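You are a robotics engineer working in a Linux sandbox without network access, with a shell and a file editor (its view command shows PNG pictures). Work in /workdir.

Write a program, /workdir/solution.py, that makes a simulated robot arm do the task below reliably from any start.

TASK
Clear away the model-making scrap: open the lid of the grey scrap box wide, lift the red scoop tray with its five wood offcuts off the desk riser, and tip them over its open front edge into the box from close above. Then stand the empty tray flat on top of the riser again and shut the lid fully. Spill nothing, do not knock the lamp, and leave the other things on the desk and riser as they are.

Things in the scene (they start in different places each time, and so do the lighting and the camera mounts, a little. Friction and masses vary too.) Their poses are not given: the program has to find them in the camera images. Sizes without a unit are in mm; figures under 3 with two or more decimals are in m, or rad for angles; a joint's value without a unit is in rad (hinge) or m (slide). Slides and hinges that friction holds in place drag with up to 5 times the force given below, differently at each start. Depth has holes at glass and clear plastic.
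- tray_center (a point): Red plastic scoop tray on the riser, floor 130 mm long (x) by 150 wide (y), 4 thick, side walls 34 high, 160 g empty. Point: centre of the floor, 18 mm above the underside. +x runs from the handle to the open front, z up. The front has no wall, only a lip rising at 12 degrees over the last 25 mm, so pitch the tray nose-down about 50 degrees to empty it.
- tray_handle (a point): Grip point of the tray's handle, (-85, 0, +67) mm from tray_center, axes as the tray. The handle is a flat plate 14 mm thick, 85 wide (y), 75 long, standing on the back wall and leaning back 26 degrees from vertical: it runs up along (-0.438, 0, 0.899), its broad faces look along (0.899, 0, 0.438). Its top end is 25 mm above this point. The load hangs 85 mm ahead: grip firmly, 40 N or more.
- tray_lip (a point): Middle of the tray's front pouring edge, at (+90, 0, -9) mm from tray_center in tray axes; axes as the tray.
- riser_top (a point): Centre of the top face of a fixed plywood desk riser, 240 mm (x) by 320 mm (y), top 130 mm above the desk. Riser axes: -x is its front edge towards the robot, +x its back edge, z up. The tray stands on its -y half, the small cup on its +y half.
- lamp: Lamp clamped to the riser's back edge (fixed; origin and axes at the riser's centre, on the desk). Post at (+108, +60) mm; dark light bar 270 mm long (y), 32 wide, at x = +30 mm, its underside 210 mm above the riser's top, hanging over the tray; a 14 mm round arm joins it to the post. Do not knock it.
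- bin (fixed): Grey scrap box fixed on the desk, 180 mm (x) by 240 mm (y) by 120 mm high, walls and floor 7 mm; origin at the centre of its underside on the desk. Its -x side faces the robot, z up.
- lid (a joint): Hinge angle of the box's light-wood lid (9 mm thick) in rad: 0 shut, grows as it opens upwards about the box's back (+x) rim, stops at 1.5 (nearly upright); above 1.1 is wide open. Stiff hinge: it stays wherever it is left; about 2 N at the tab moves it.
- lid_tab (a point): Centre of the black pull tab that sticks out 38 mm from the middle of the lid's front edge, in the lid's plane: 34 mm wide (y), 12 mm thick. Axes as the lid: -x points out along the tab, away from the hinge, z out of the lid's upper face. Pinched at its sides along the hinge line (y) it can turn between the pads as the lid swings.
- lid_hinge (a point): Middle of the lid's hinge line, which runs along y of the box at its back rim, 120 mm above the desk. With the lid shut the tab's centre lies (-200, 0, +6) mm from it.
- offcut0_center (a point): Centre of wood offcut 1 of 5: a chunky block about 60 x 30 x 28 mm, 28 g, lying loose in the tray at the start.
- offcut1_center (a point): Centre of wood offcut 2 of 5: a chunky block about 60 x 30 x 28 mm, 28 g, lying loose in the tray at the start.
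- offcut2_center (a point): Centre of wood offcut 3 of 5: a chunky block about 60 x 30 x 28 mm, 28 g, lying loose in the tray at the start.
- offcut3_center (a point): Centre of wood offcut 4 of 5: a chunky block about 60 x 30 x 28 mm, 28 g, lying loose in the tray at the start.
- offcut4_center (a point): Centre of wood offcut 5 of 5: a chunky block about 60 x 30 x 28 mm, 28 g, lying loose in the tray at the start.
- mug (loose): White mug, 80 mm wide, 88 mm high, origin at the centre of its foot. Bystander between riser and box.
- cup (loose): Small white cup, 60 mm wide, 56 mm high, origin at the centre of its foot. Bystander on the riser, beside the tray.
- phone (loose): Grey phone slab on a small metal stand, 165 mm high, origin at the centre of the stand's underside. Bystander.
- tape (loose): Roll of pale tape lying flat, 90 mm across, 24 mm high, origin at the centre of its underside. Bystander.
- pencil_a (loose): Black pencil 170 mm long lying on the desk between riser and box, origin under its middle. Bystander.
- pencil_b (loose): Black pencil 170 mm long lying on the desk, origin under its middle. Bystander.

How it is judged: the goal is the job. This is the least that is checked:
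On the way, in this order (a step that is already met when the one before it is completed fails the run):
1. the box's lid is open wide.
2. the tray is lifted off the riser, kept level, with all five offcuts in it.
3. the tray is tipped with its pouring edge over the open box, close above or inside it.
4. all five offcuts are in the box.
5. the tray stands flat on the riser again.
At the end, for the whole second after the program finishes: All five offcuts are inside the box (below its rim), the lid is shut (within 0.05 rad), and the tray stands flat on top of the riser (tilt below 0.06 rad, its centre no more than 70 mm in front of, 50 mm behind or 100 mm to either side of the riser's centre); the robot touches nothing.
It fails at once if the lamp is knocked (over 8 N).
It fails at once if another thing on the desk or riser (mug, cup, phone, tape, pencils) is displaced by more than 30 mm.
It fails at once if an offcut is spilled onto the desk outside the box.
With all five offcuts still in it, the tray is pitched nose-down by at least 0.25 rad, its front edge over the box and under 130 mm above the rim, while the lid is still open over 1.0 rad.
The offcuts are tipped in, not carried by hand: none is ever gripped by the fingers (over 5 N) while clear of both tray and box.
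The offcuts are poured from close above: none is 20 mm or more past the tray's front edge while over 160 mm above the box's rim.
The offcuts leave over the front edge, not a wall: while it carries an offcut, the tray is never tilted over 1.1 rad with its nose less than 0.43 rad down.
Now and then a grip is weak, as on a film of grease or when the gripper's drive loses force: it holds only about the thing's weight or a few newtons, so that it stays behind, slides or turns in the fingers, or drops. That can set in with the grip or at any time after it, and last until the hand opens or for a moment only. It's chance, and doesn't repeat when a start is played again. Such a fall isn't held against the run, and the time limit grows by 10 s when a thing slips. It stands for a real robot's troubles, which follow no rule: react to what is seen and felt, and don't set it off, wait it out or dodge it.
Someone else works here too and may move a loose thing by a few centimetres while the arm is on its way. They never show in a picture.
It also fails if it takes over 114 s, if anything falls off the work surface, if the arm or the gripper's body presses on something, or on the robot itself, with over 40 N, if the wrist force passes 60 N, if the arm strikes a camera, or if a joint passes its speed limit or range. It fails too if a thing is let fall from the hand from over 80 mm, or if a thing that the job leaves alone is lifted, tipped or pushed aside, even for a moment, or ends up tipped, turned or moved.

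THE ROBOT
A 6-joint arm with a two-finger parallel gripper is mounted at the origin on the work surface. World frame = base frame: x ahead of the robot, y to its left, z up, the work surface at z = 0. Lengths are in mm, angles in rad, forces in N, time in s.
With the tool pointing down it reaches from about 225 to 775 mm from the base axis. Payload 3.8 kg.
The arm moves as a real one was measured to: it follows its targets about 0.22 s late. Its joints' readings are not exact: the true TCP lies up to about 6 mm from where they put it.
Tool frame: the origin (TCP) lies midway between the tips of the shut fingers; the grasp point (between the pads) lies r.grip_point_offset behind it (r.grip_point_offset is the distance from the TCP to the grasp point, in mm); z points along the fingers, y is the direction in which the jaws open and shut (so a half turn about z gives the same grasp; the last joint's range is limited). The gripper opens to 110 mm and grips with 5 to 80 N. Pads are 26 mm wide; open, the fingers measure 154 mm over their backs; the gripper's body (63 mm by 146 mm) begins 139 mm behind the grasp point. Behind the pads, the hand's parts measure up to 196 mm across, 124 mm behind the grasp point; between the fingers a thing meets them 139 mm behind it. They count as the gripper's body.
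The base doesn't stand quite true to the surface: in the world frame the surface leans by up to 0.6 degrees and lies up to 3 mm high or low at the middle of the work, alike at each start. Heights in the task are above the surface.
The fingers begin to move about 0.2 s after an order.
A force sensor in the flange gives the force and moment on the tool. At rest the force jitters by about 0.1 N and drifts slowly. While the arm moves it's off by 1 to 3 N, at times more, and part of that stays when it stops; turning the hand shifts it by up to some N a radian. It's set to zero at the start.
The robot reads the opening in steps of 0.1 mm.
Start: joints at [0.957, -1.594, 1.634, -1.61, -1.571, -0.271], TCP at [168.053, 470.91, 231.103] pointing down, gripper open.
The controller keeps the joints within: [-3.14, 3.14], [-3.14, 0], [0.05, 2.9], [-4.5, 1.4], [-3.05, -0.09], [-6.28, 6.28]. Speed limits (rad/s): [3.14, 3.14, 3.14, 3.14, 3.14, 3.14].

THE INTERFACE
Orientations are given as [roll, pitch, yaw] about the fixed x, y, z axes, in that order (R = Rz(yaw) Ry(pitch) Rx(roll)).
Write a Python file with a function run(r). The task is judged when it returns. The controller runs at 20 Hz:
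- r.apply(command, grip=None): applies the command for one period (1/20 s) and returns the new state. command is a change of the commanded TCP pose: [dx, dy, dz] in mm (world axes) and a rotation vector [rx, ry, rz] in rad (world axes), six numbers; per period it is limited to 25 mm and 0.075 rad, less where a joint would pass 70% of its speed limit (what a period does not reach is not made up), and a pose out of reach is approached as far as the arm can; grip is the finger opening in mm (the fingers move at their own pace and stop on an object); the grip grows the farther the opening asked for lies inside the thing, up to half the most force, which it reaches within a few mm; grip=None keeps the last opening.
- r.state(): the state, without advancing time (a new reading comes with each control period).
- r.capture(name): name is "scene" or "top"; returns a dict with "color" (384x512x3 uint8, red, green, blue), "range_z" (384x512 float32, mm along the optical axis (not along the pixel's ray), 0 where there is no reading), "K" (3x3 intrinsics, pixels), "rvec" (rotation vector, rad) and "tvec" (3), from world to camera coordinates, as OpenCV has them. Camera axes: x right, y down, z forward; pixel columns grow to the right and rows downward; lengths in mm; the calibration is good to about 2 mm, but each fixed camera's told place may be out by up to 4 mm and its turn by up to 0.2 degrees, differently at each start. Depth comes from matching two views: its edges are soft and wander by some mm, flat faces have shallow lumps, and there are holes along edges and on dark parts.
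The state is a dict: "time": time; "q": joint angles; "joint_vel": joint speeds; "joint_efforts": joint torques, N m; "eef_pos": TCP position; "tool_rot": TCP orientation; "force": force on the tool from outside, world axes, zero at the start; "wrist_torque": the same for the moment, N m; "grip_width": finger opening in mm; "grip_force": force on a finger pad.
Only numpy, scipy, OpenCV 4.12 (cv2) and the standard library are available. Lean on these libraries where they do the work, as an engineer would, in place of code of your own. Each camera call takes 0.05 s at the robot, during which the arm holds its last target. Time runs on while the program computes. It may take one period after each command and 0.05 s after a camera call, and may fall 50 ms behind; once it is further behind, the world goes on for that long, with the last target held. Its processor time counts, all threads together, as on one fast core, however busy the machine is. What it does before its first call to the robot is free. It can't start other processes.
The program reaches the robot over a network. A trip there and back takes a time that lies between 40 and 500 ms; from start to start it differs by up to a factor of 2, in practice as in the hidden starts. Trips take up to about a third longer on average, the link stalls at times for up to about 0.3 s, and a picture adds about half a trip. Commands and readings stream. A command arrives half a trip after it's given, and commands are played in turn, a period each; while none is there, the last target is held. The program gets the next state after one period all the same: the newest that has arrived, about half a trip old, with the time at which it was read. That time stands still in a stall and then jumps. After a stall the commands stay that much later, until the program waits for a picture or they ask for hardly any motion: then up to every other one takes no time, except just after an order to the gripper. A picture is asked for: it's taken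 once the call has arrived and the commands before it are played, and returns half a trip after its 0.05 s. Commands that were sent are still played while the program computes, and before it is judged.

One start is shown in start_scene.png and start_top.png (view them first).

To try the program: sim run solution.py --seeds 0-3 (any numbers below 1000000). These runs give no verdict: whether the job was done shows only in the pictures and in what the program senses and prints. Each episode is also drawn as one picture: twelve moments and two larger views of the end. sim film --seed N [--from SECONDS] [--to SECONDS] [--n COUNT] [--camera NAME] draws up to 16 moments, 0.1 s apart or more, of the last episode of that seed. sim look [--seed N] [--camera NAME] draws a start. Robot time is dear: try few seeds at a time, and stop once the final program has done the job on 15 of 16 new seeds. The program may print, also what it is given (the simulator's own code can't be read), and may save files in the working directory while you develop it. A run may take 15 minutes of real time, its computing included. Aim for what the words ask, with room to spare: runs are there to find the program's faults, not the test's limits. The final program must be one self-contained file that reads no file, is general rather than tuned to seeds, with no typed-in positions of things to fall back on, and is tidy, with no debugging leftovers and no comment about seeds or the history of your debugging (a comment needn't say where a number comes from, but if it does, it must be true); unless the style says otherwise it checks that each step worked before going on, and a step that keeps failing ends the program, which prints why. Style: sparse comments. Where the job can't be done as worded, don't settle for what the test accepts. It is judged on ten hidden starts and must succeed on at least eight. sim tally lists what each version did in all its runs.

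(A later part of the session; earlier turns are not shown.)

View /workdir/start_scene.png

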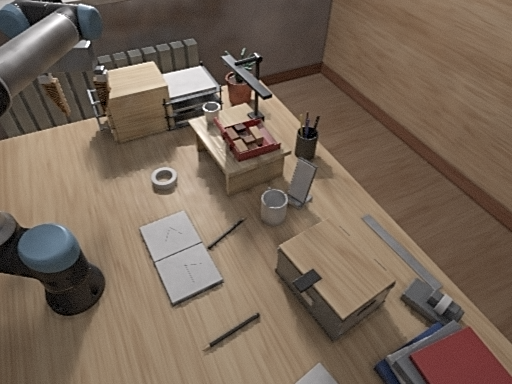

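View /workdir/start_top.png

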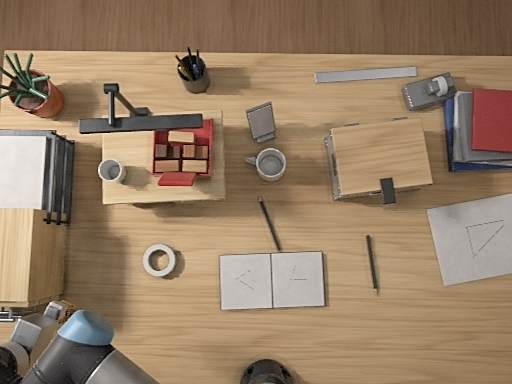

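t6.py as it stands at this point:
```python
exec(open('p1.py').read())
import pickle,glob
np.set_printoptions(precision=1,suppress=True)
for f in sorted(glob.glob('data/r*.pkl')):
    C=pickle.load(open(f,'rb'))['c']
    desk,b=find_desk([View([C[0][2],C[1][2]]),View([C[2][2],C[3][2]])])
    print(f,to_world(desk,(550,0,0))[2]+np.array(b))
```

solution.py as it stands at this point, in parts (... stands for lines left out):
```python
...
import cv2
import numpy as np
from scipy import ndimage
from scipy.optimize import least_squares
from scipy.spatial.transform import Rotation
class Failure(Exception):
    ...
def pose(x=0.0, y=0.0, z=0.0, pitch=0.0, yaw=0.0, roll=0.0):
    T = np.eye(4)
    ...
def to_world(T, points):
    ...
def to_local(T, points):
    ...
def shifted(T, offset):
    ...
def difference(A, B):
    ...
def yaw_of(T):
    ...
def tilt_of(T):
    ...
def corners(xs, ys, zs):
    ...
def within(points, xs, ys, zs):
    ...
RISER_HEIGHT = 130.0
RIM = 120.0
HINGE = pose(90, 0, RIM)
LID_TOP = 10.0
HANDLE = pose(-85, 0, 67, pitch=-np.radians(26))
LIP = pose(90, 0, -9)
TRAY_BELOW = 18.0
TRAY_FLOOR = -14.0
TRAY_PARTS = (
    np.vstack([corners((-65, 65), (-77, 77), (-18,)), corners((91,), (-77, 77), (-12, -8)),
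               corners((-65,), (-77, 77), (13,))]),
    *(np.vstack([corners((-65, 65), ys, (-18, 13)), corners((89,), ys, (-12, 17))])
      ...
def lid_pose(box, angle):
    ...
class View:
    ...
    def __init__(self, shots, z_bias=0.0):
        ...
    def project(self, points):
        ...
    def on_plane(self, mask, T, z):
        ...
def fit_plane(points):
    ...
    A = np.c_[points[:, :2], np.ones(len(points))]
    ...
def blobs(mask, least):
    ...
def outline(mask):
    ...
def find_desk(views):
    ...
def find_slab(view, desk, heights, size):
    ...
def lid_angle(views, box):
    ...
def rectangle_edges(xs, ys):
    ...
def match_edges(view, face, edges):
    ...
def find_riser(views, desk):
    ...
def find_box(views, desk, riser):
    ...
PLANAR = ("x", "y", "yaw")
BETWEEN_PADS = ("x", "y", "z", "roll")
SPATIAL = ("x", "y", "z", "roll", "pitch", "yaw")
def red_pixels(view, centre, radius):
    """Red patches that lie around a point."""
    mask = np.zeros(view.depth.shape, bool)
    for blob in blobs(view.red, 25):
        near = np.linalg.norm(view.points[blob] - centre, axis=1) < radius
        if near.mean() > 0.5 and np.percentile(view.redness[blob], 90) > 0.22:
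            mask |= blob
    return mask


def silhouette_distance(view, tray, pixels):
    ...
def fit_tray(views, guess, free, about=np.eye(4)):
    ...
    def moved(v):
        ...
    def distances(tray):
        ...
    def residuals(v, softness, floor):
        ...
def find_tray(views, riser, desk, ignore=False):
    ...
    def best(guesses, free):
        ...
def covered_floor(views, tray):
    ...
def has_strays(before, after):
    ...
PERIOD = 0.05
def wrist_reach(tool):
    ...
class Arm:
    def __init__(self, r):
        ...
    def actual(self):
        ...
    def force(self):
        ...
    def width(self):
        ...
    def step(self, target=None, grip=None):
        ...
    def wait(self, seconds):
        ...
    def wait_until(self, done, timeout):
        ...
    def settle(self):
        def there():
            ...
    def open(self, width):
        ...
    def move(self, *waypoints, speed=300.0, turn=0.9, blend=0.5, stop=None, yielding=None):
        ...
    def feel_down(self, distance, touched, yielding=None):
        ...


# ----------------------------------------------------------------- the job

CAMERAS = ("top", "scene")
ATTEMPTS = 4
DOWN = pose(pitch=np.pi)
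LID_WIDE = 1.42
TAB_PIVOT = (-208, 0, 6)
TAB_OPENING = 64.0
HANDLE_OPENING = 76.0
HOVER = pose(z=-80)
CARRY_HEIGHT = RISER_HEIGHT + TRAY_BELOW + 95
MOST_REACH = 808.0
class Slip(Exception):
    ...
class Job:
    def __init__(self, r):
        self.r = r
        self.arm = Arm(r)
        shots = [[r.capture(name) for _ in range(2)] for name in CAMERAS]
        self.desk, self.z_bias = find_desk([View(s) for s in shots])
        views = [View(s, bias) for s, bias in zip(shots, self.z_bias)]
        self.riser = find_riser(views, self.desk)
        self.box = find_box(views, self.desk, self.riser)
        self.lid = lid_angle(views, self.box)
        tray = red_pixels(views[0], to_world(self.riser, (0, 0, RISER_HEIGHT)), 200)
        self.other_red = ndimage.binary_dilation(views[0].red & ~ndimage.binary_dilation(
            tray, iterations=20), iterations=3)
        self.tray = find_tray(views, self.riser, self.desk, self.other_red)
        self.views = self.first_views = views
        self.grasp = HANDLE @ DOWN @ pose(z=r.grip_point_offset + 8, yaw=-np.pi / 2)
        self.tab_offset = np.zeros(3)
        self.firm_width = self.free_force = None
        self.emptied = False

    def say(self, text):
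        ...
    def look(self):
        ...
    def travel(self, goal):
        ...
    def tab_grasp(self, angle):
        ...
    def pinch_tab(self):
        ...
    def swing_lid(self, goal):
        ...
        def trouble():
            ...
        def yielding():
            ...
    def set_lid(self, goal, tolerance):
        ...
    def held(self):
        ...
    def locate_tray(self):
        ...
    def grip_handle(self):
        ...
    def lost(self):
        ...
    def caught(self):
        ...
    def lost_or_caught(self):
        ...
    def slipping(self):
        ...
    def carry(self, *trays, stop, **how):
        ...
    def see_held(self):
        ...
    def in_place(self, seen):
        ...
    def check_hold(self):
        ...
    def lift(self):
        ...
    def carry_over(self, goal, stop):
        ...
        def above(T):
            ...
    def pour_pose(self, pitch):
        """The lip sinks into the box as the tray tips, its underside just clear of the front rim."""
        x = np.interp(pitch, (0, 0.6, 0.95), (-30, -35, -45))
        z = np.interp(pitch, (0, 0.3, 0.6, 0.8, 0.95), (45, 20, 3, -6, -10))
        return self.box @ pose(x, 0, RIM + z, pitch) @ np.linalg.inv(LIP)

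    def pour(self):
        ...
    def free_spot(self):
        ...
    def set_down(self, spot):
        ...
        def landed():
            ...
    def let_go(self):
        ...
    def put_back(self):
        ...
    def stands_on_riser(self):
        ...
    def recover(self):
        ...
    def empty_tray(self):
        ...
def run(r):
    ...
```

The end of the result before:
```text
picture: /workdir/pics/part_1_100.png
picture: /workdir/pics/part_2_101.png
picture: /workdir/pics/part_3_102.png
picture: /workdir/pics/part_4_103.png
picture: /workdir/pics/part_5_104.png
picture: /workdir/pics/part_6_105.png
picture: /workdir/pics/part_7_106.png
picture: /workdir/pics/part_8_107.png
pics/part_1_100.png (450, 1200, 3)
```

```bash
cd /workdir; cat > mont.py <<'E'
import cv2,glob,sys,os,numpy as np
rows=[]
for s in sys.argv[2:]:
    g=lambda p:cv2.imread(max(glob.glob(p),key=os.path.getmtime))
    r=np.hstack([g(f'pics/part_*_{s}.png'),g(f'pics/film_*_{s}.png')[-450:,:600]])[85:345].copy();cv2.putText(r,s,(5,22),0,.8,(0,255,0),2);rows.append(r)
cv2.imwrite(sys.argv[1],np.vstack(rows))
E
python3 mont.py pics/a.png 100 101 102 103; python3 mont.py pics/b.png 104 105 106 107
```

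View /workdir/pics/a.png

View /workdir/pics/b.png

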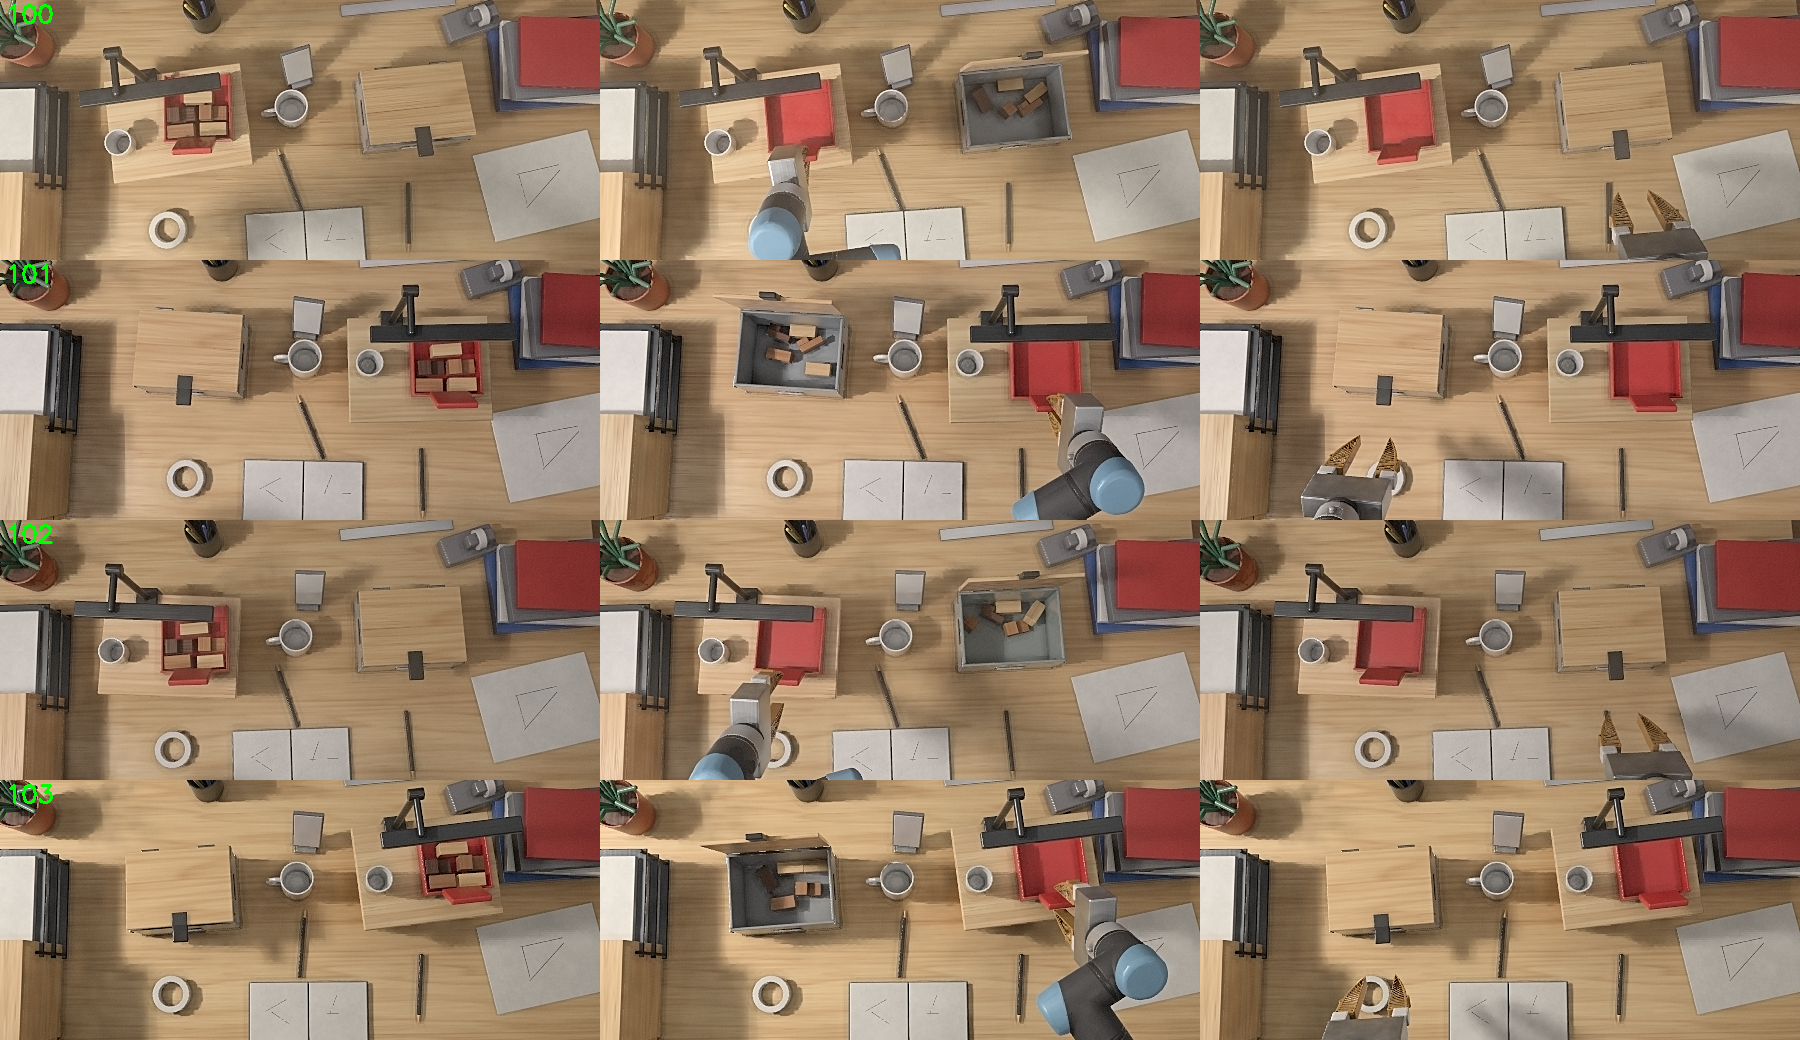

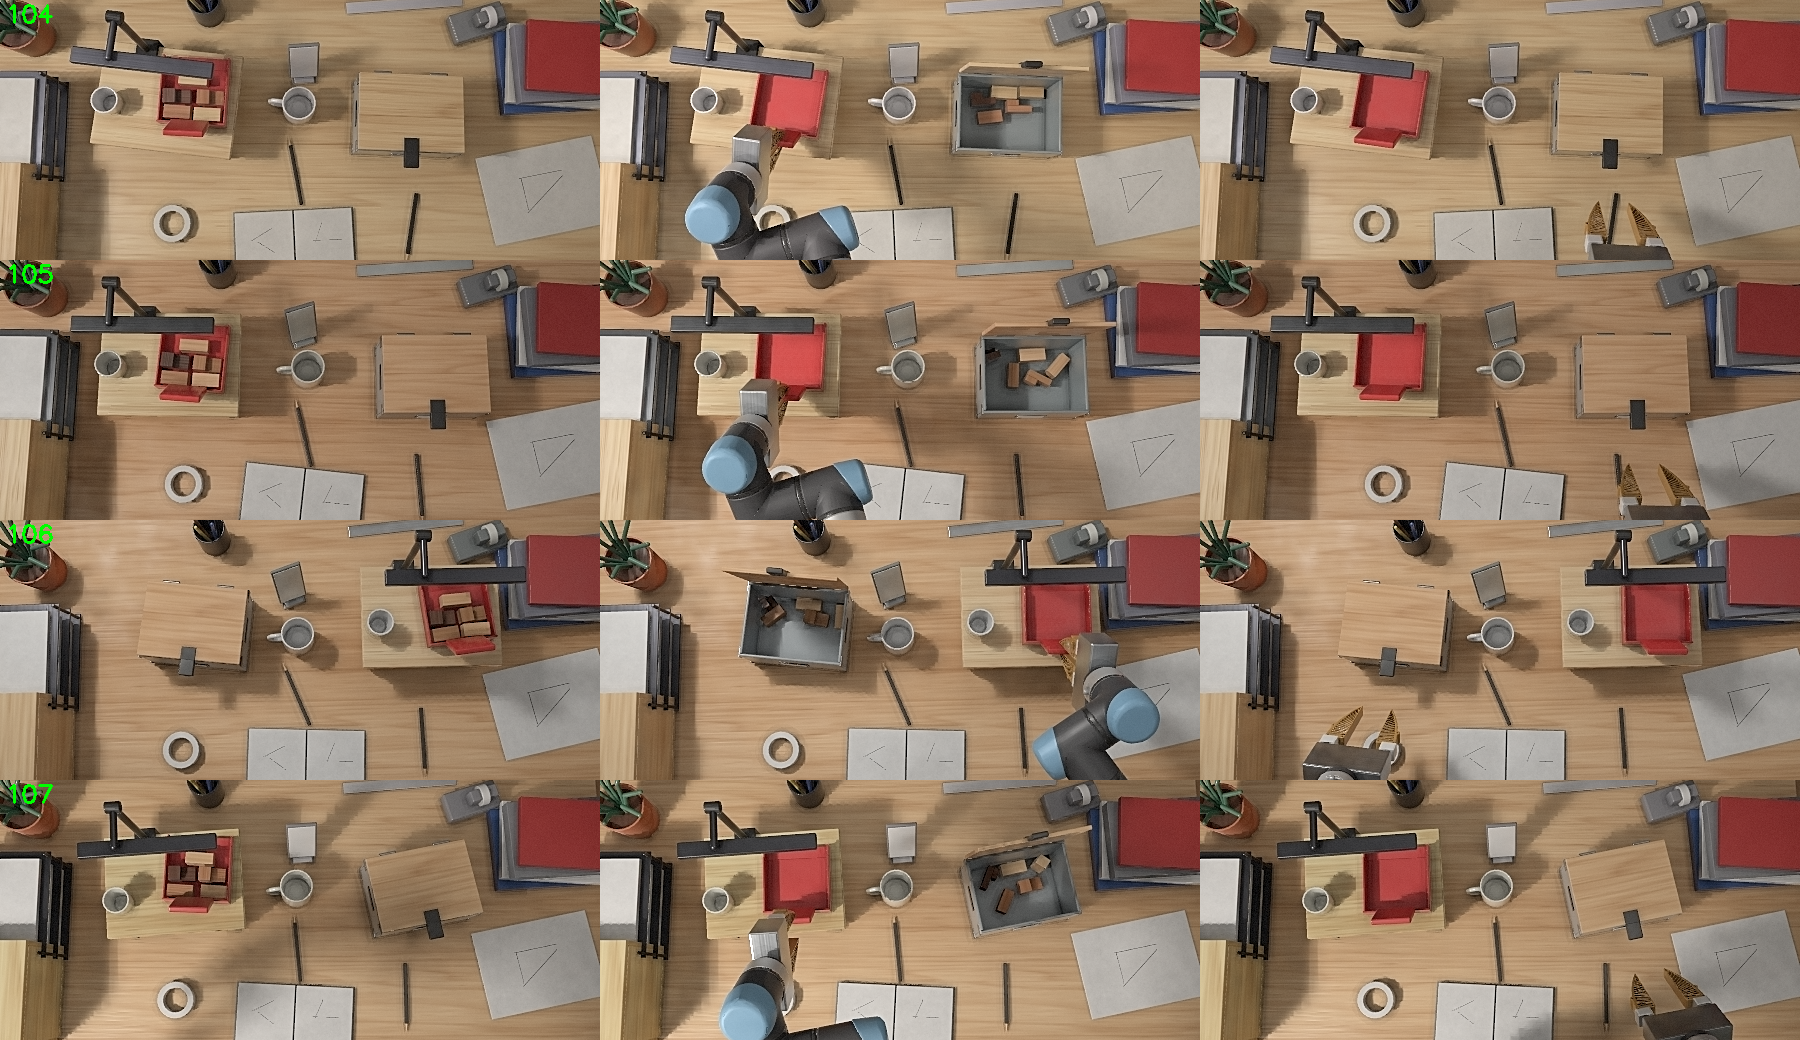

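```bash
cd /workdir; cp solution.py data/old.py; python3 - <<'E'
def rep(s,a,b):
    assert a in s,a
    return s.replace(a,b)
s=open('solution.py').read()
s=rep(s,'''    for blob in blobs(view.red, 25):
        near = np.linalg.norm(view.points[blob] - centre, axis=1) < radius
''','''    distance = np.linalg.norm(view.points - centre, axis=2)
    for blob in blobs(view.red & ~(distance > radius + 20), 25):
        near = distance[blob] < radius
''')
s=rep(s,'''        self.other_red = ndimage.binary_dilation(views[0].red & ~ndimage.binary_dilation(
            tray, iterations=20), iterations=3)
''','''        self.other_red = ndimage.binary_dilation(views[0].red & ~tray, iterations=2)
''')
s=rep(s,"LID_WIDE = 1.42","LID_WIDE = 1.40")
s=rep(s,"its underside just clear of the front rim","its underside clear of the front rim")
open('solution.py','w').write(s)
E
cat > t8.py <<'E'
import sys,pickle,glob,numpy as np
sys.path.append('data');import old,solution as new
np.set_printoptions(precision=3,suppress=True,linewidth=200)
for m in(old,new):
  o=[];fl=[]
  for f in sorted(glob.glob('data/r*.pkl')):
    if 'r-7.4' in f: continue
    C=pickle.load(open(f,'rb'))['c']
    desk,b=m.find_desk([m.View([C[0][2],C[1][2]]),m.View([C[2][2],C[3][2]])]);v0=m.View([C[0][2],C[1][2]],b[0]);R=m.find_riser([v0],desk)
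    oth=m.ndimage.binary_dilation(v0.red&~m.red_pixels(v0,m.to_world(R,(0,0,130)),200),iterations=2)
    for k in (6,8,10,12,14,16):
      V=[m.View([C[k+j][2]],b[j]) for j in (0,1)];st=C[k+1][3];r,p,y=st['tool_rot']
      T=m.pose(*st['eef_pos'],p,y,r)@np.linalg.inv(m.HANDLE @ m.DOWN @ m.pose(z=26.9, yaw=-np.pi / 2))
      if k<10: fl.append(m.difference(R,m.find_tray(V,R,desk,oth)))
      else: S,q=m.fit_tray(V,T,m.BETWEEN_PADS,m.HANDLE);o.append(np.r_[m.difference(T,S),q])
  o=np.array(o);print(o.mean(0),abs(o).max(0)[:6],o[:,6].min());m.fl=np.array(fl)
print(abs(old.fl-new.fl).max(0))
E
OPENBLAS_NUM_THREADS=1 python3 t8.py
```

```text
[-1.682 -1.522 -1.271  0.003 -0.     0.001  0.84 ] [10.745 10.292  7.314  0.065  0.009  0.032] 0.5369774919614148
[-1.762 -1.559 -1.292  0.003 -0.     0.001  0.84 ] [10.274 10.265  7.409  0.066  0.01   0.032] 0.5396825396825397
[0.075 0.027 0.    0.    0.    0.002]
```

```bash
cd /workdir; sim run solution.py --seeds 200-207 | grep -v drawn
```

```text
seed 200: ran (61.48 s, 0.44 s of it while the program computed)
  peaks (forces smoothed over 0.04 s; joint_speed as a share of its limit): {'wrist_N': 30.81, 'joint_speed': 0.37}
  printed:
     15.0 s  the lid is at 1.425 rad
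     35.3 s  the tray is empty
     44.8 s  the tray stands on the riser
     60.0 s  the lid is at -0.002 rad
     60.0 s  done
seed 201: ran (64.09 s, 0.46 s of it while the program computed)
  peaks (forces smoothed over 0.04 s; joint_speed as a share of its limit): {'wrist_N': 32.56, 'joint_speed': 0.36}
  printed:
     15.4 s  the lid is at 1.429 rad
     36.9 s  the tray is empty
     47.0 s  the tray stands on the riser
     62.6 s  the lid is at -0.007 rad
     62.6 s  done
seed 202: ran (61.74 s, 0.42 s of it while the program computed)
  peaks (forces smoothed over 0.04 s; joint_speed as a share of its limit): {'wrist_N': 28.9, 'joint_speed': 0.39}
  printed:
     14.9 s  the lid is at 1.395 rad
     34.7 s  the tray is empty
     44.0 s  the tray stands on the riser
     60.3 s  the lid is at -0.009 rad
     60.3 s  done
seed 203: ran (76.5 s, 0.78 s of it while the program computed)
  peaks (forces smoothed over 0.04 s; joint_speed as a share of its limit): {'wrist_N': 25.55, 'joint_speed': 0.37}
  printed:
     15.2 s  the lid is at 1.424 rad
     24.9 s  the grip gave way
     50.1 s  the tray is empty
     59.1 s  the tray stands on the riser
     75.1 s  the lid is at -0.010 rad
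     75.1 s  done
seed 204: ran (69.73 s, 0.37 s of it while the program computed)
  peaks (forces smoothed over 0.04 s; joint_speed as a share of its limit): {'wrist_N': 28.19, 'joint_speed': 0.38}
  printed:
     16.7 s  the lid is at 1.393 rad
     39.0 s  the tray is empty
     50.1 s  the tray stands on the riser
     68.2 s  the lid is at -0.007 rad
     68.2 s  done
seed 205: ran (67.78 s, 0.45 s of it while the program computed)
  peaks (forces smoothed over 0.04 s; joint_speed as a share of its limit): {'wrist_N': 26.17, 'joint_speed': 0.39}
  printed:
     16.4 s  the lid is at 1.408 rad
     38.5 s  the tray is empty
     48.6 s  the tray stands on the riser
     66.2 s  the lid is at -0.008 rad
     66.2 s  done
seed 206: ran (61.09 s, 0.55 s of it while the program computed)
  peaks (forces smoothed over 0.04 s; joint_speed as a share of its limit): {'wrist_N': 28.97, 'joint_speed': 0.5}
  printed:
     14.7 s  the lid is at 1.423 rad
     34.8 s  the tray is empty
     44.2 s  the tray stands on the riser
     59.6 s  the lid is at 0.000 rad
     59.6 s  done
seed 207: ran (64.1 s, 0.57 s of it while the program computed)
  peaks (forces smoothed over 0.04 s; joint_speed as a share of its limit): {'wrist_N': 32.19, 'joint_speed': 0.4}
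  printed:
     15.7 s  the lid is at 1.424 rad
     37.1 s  the tray is empty
     46.7 s  the tray stands on the riser
     62.6 s  the lid is at -0.006 rad
     62.6 s  done
8 run
```

```bash
cd /workdir; sim run solution.py --seeds 208-215 | grep -v drawn; f=$(sim film --seed 203 --from 24 --to 35 --n 12 --camera scene | cut -d' ' -f2); cp $f pics/c.png
```

View /workdir/pics/c.png

```text
seed 208: ran (60.75 s, 0.6 s of it while the program computed)
  peaks (forces smoothed over 0.04 s; joint_speed as a share of its limit): {'wrist_N': 23.56, 'joint_speed': 0.44}
  printed:
     14.9 s  the lid is at 1.448 rad
     35.1 s  the tray is empty
     44.6 s  the tray stands on the riser
     59.3 s  the lid is at -0.005 rad
     59.3 s  done
seed 209: ran (65.81 s, 0.47 s of it while the program computed)
  peaks (forces smoothed over 0.04 s; joint_speed as a share of its limit): {'wrist_N': 27.53, 'joint_speed': 0.5}
  printed:
     15.1 s  the lid is at 1.384 rad
     36.1 s  the tray is empty
     46.2 s  the tray stands on the riser
     64.3 s  the lid is at -0.016 rad
     64.3 s  done
seed 210: ran (67.08 s, 0.57 s of it while the program computed)
  peaks (forces smoothed over 0.04 s; joint_speed as a share of its limit): {'wrist_N': 28.63, 'joint_speed': 0.53}
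  printed:
     15.4 s  the lid is at 1.411 rad
     37.9 s  the tray is empty
     48.4 s  the tray stands on the riser
     65.5 s  the lid is at -0.016 rad
     65.5 s  done
seed 211: ran (67.31 s, 0.44 s of it while the program computed)
  peaks (forces smoothed over 0.04 s; joint_speed as a share of its limit): {'wrist_N': 28.03, 'joint_speed': 0.38}
  printed:
     16.3 s  the lid is at 1.409 rad
     38.5 s  the tray is empty
     48.5 s  the tray stands on the riser
     65.8 s  the lid is at -0.009 rad
     65.8 s  done
seed 212: ran (68.81 s, 0.45 s of it while the program computed)
  peaks (forces smoothed over 0.04 s; joint_speed as a share of its limit): {'wrist_N': 30.67, 'joint_speed': 0.37}
  printed:
     16.1 s  the lid is at 1.414 rad
     38.7 s  the tray is empty
     50.1 s  the tray stands on the riser
     67.2 s  the lid is at -0.005 rad
     67.2 s  done
seed 213: ran (62.36 s, 0.38 s of it while the program computed)
  peaks (forces smoothed over 0.04 s; joint_speed as a share of its limit): {'wrist_N': 28.3, 'joint_speed': 0.47}
  printed:
     14.9 s  the lid is at 1.428 rad
     35.5 s  the tray is empty
     45.1 s  the tray stands on the riser
     60.9 s  the lid is at -0.007 rad
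     60.9 s  done
seed 214: ran (64.76 s, 0.58 s of it while the program computed)
  peaks (forces smoothed over 0.04 s; joint_speed as a share of its limit): {'wrist_N': 29.38, 'joint_speed': 0.4}
  printed:
     16.0 s  the lid is at 1.444 rad
     37.5 s  the tray is empty
     47.9 s  the tray stands on the riser
     63.2 s  the lid is at -0.002 rad
     63.2 s  done
seed 215: ran (63.92 s, 0.61 s of it while the program computed)
  peaks (forces smoothed over 0.04 s; joint_speed as a share of its limit): {'wrist_N': 31.15, 'joint_speed': 0.37}
  printed:
     16.0 s  the lid is at 1.441 rad
     37.2 s  the tray is empty
     47.1 s  the tray stands on the riser
     62.4 s  the lid is at -0.002 rad
     62.4 s  done
8 run
```

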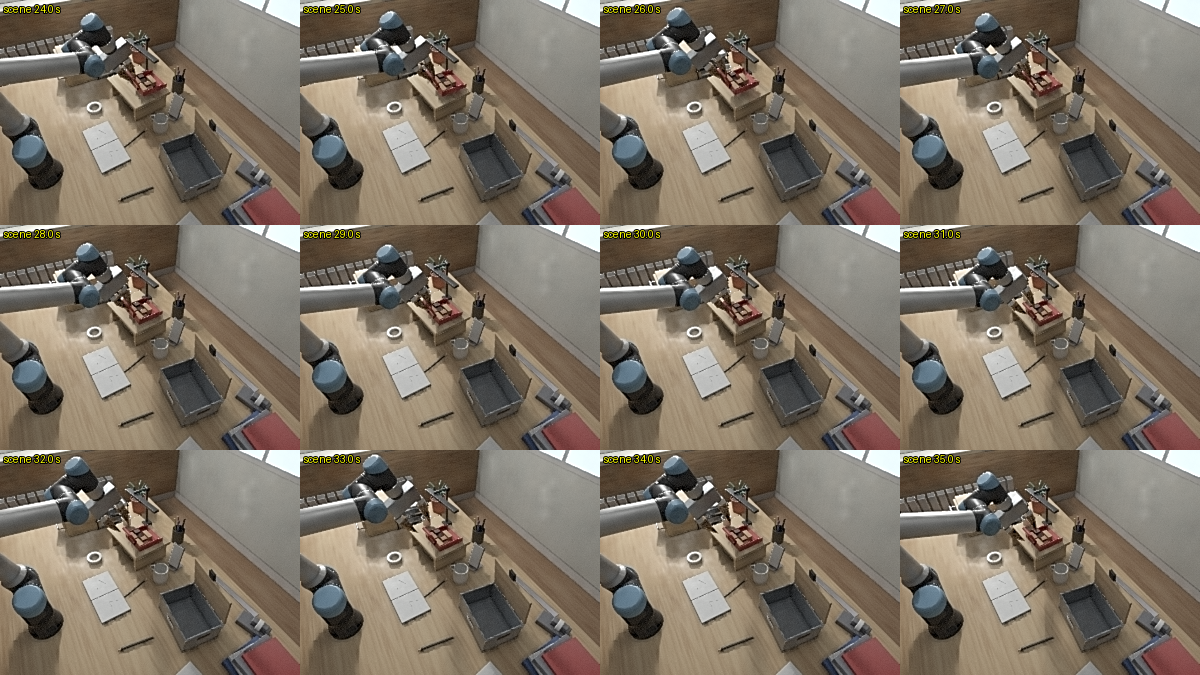

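```bash
cd /workdir; for s in $(seq 200 215); do t=44; [ $s = 203 ] && t=58; sim film --seed $s --from 0 --to $t --n 2 --camera top >/dev/null; done; python3 mont.py pics/a.png 200 201 202 203 204 205; python3 mont.py pics/b.png 206 207 208 209 210; python3 mont.py pics/c.png 211 212 213 214 215; sim tally | cut -c1-220 | tail -40; grep -nE 'DEV|seed|open\(|^import|^from' solution.py
```

View /workdir/pics/a.png

View /workdir/pics/b.png

View /workdir/pics/c.png

```text
version 1, grab.py: 7 runs, on seeds 0-5,12; peak wrist force 0 N, highest fall 0 mm, largest shift of a thing to be left alone 0 mm
version 2, dev.py: 1 runs, on seeds 0; peak wrist force 18 N, highest fall 82 mm, largest shift of a thing to be left alone 0 mm
version 3, dev.py: 4 runs, on seeds 1-4; peak wrist force 33 N, highest fall 81 mm, largest shift of a thing to be left alone 0 mm
version 4, dev.py: 8 runs, on seeds 5-12; peak wrist force 44 N, highest fall 89 mm, largest shift of a thing to be left alone 0 mm
version 5, devinj.py: 3 runs, on seeds 0-2; peak wrist force 29 N, highest fall 90 mm, largest shift of a thing to be left alone 11 mm
version 6, devinj.py: 2 runs, on seeds 1,7; peak wrist force 28 N, highest fall 84 mm, largest shift of a thing to be left alone 0 mm
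version 7, solution.py: 8 runs, on seeds 100-107; peak wrist force 33 N, highest fall 87 mm, largest shift of a thing to be left alone 0 mm
version 8, solution.py as it stands: 16 runs, on seeds 200-215; peak wrist force 33 N, highest fall 87 mm, largest shift of a thing to be left alone 0 mm
5:import cv2
6:import numpy as np
7:from scipy import ndimage
8:from scipy.optimize import least_squares
9:from scipy.spatial.transform import Rotation
422:    def open(self, width):
577:        arm.open(TAB_OPENING)
623:                arm.open(HANDLE_OPENING)
735:        self.arm.open(50)
```

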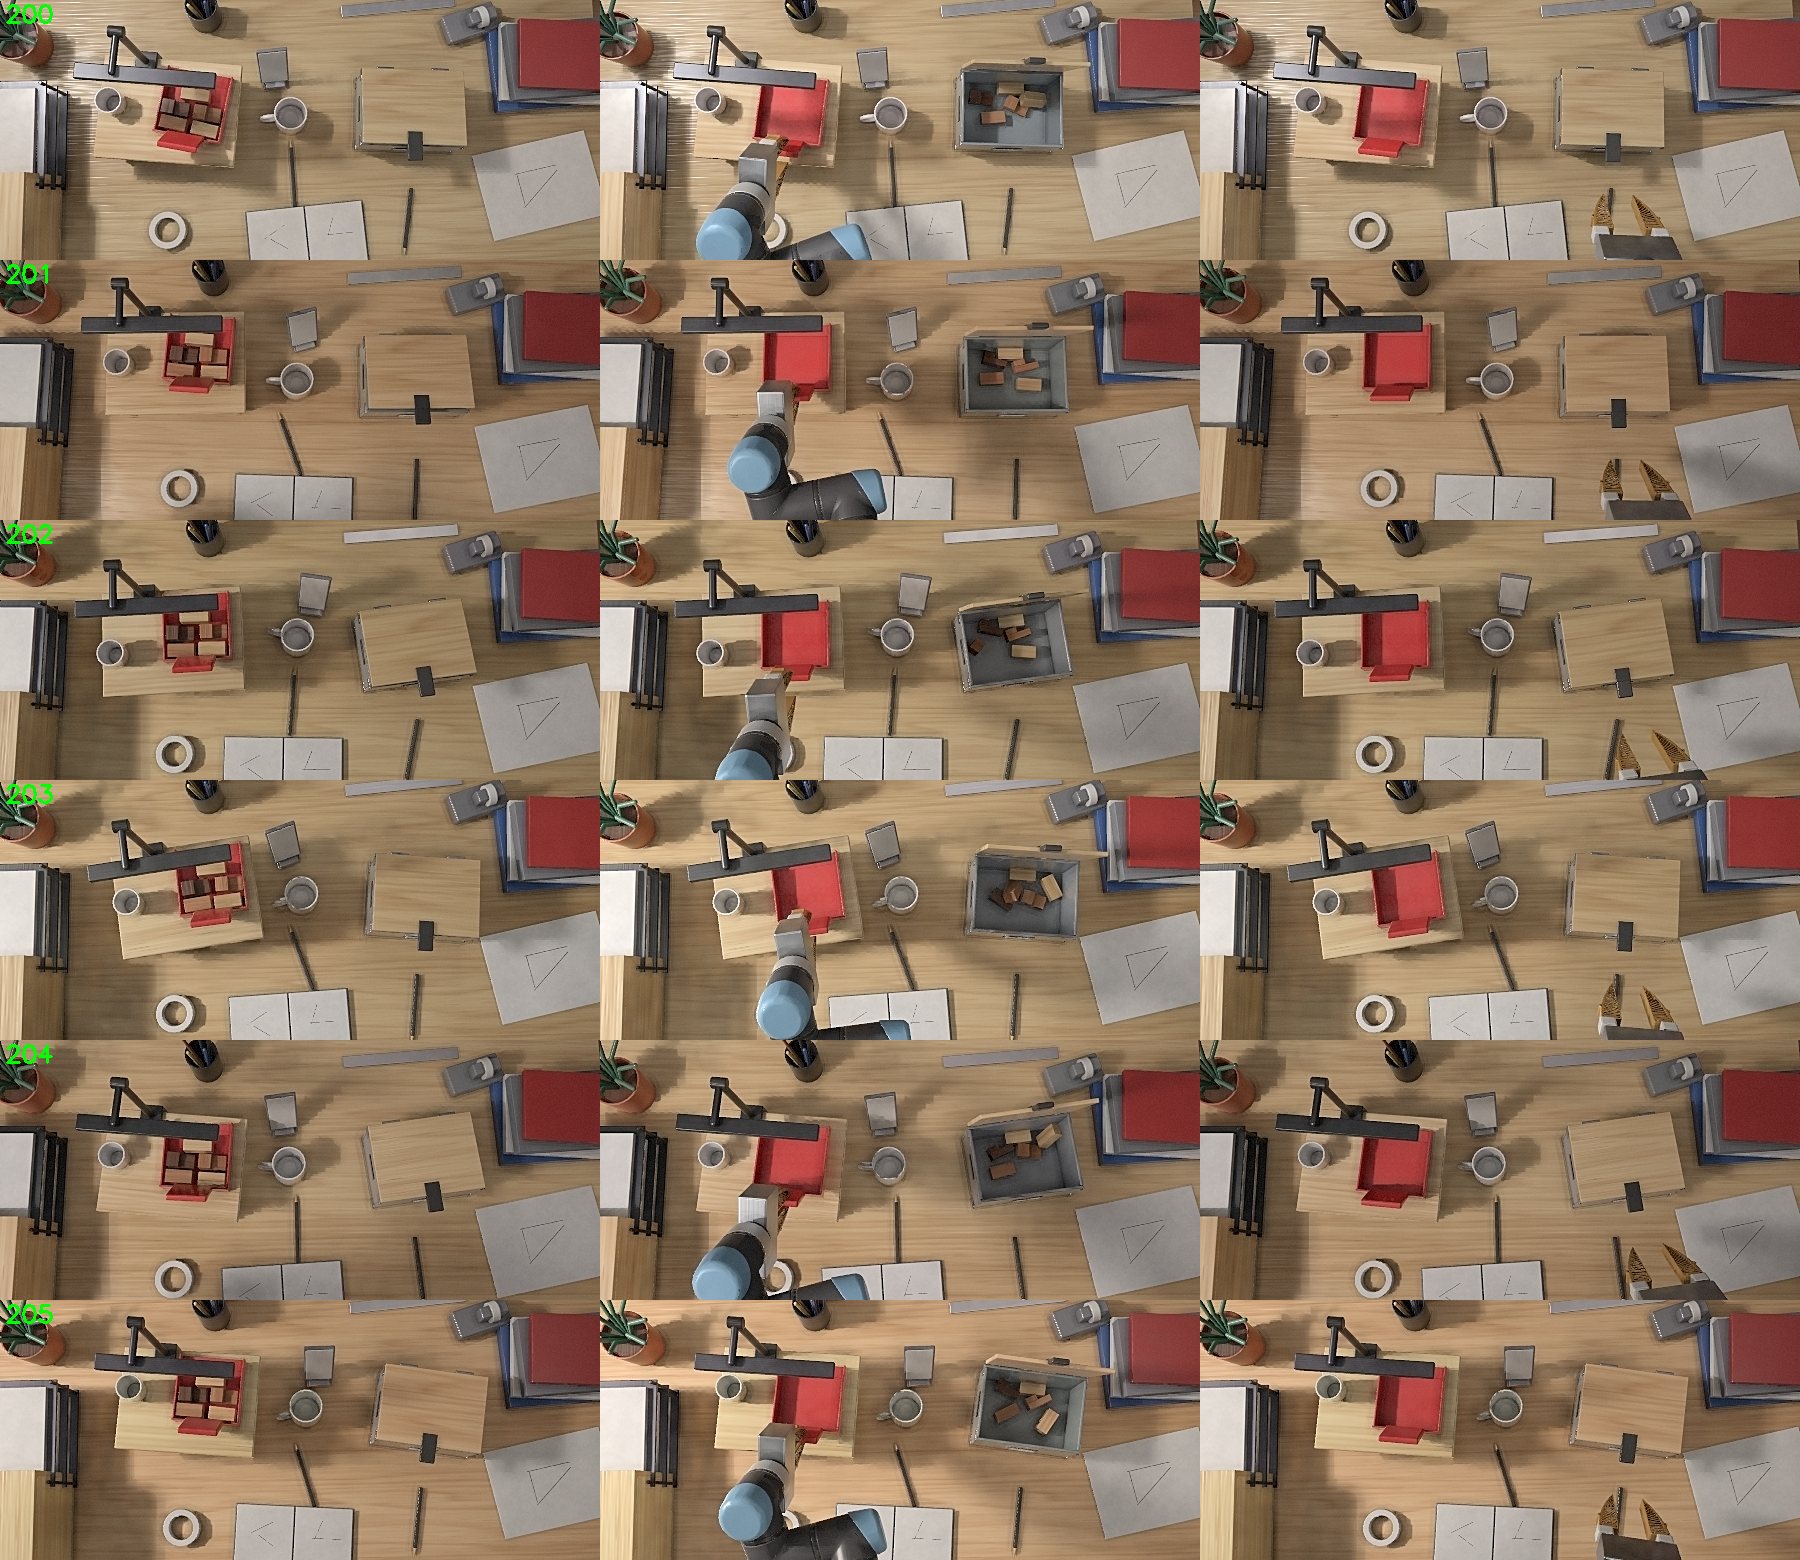

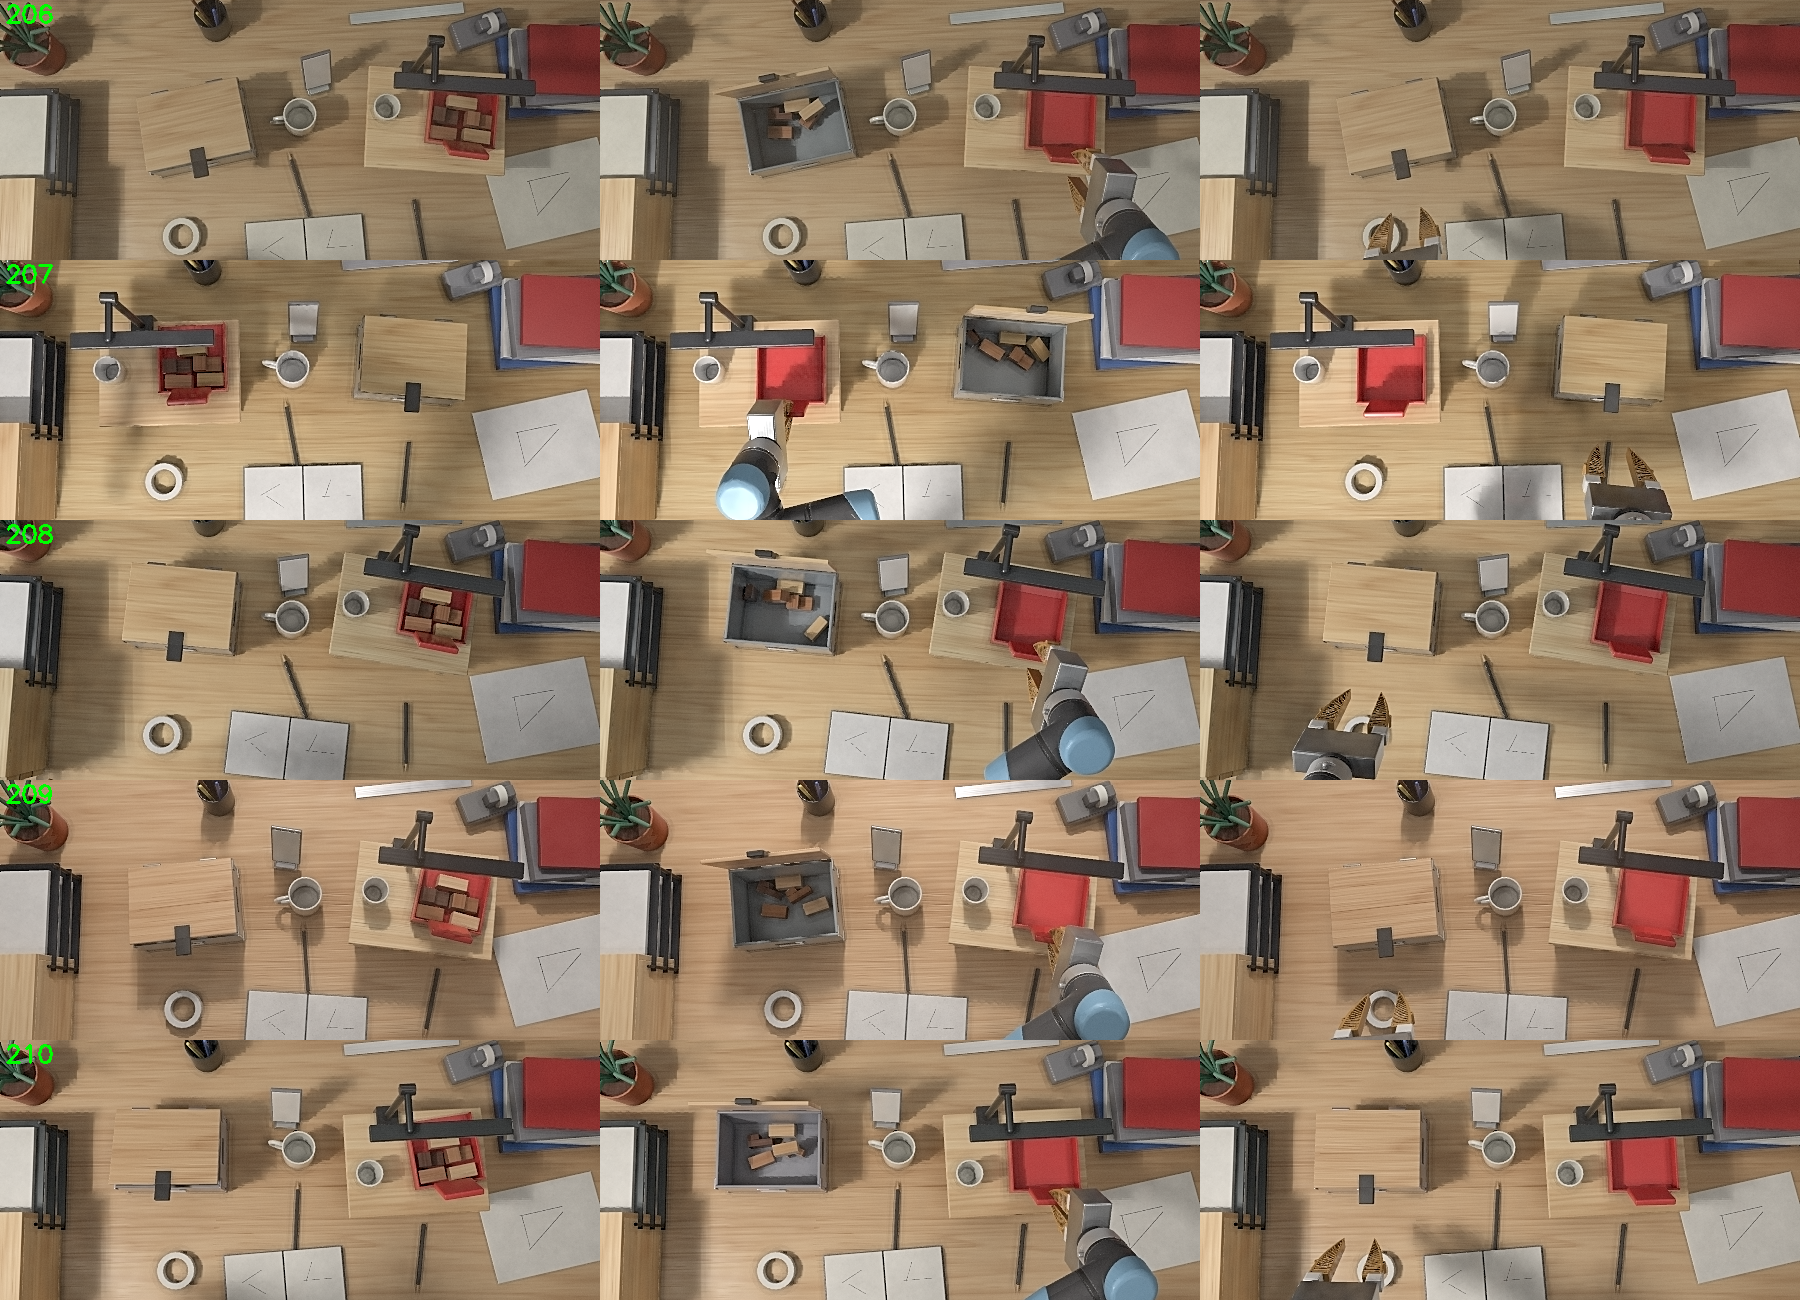

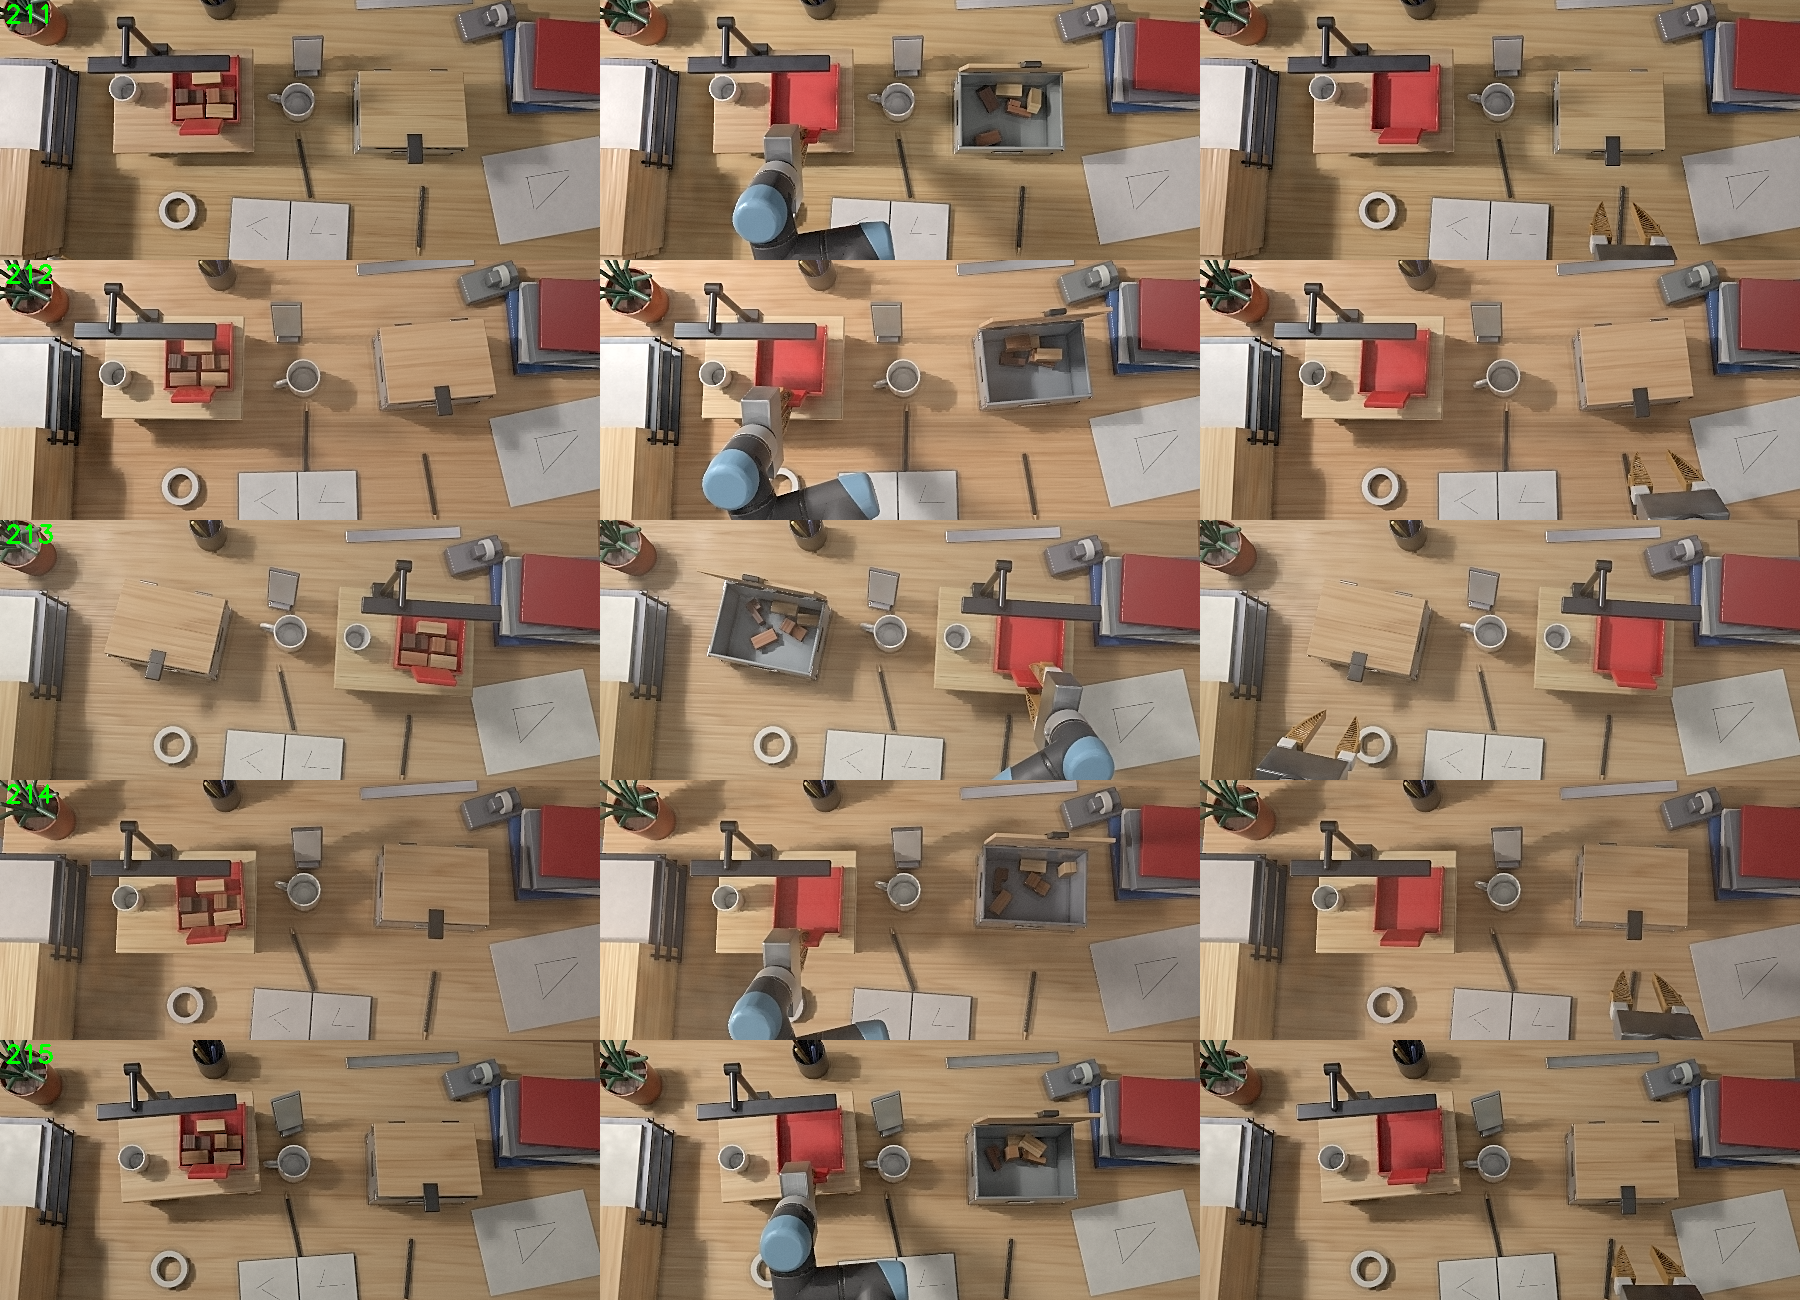

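```bash
cd /workdir; python3 - <<'E'
s=open('solution.py').read()
a=s.index("        x = np.interp(pitch, (0, 0.6");b=s.index("        return self.box @ pose(x, 0, RIM")
s=s[:a]+'''        pitches = (0, 0.3, 0.45, 0.6, 0.75, 0.95)
        x = np.interp(pitch, pitches, (-15, -5, -5, -8, -22, -43))
        z = np.interp(pitch, pitches, (45, 4, -9, -20, -22, -13))
'''+s[b:]
open('solution.py','w').write(s)
E
sim run solution.py --seeds 300-303 | grep -v drawn; sim tally | tail -1
```

```text
seed 300: ran (62.33 s, 0.52 s of it while the program computed)
  peaks (forces smoothed over 0.04 s; joint_speed as a share of its limit): {'wrist_N': 26.09, 'joint_speed': 0.46}
  printed:
     14.6 s  the lid is at 1.422 rad
     35.0 s  the tray is empty
     44.7 s  the tray stands on the riser
     60.9 s  the lid is at -0.007 rad
     60.9 s  done
seed 301: ran (60.65 s, 0.43 s of it while the program computed)
  peaks (forces smoothed over 0.04 s; joint_speed as a share of its limit): {'wrist_N': 23.72, 'joint_speed': 0.48}
  printed:
     14.5 s  the lid is at 1.460 rad
     34.4 s  the tray is empty
     43.8 s  the tray stands on the riser
     59.2 s  the lid is at -0.018 rad
     59.2 s  done
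seed 302: ran (86.29 s, 0.79 s of it while the program computed)
  peaks (forces smoothed over 0.04 s; joint_speed as a share of its limit): {'wrist_N': 27.09, 'joint_speed': 0.52}
  printed:
     15.5 s  the lid is at 1.428 rad
     27.9 s  the grip gave way
     57.3 s  the tray is empty
     68.1 s  the tray stands on the riser
     84.8 s  the lid is at -0.009 rad
     84.8 s  done
seed 303: ran (63.58 s, 0.53 s of it while the program computed)
  peaks (forces smoothed over 0.04 s; joint_speed as a share of its limit): {'wrist_N': 30.83, 'joint_speed': 0.52}
  printed:
     15.0 s  the lid is at 1.417 rad
     36.1 s  the tray is empty
     45.8 s  the tray stands on the riser
     62.1 s  the lid is at -0.004 rad
     62.1 s  done
4 run
version 9, solution.py as it stands: 4 runs, on seeds 300-303; peak wrist force 31 N, highest fall 67 mm, largest shift of a thing to be left alone 0 mm
```

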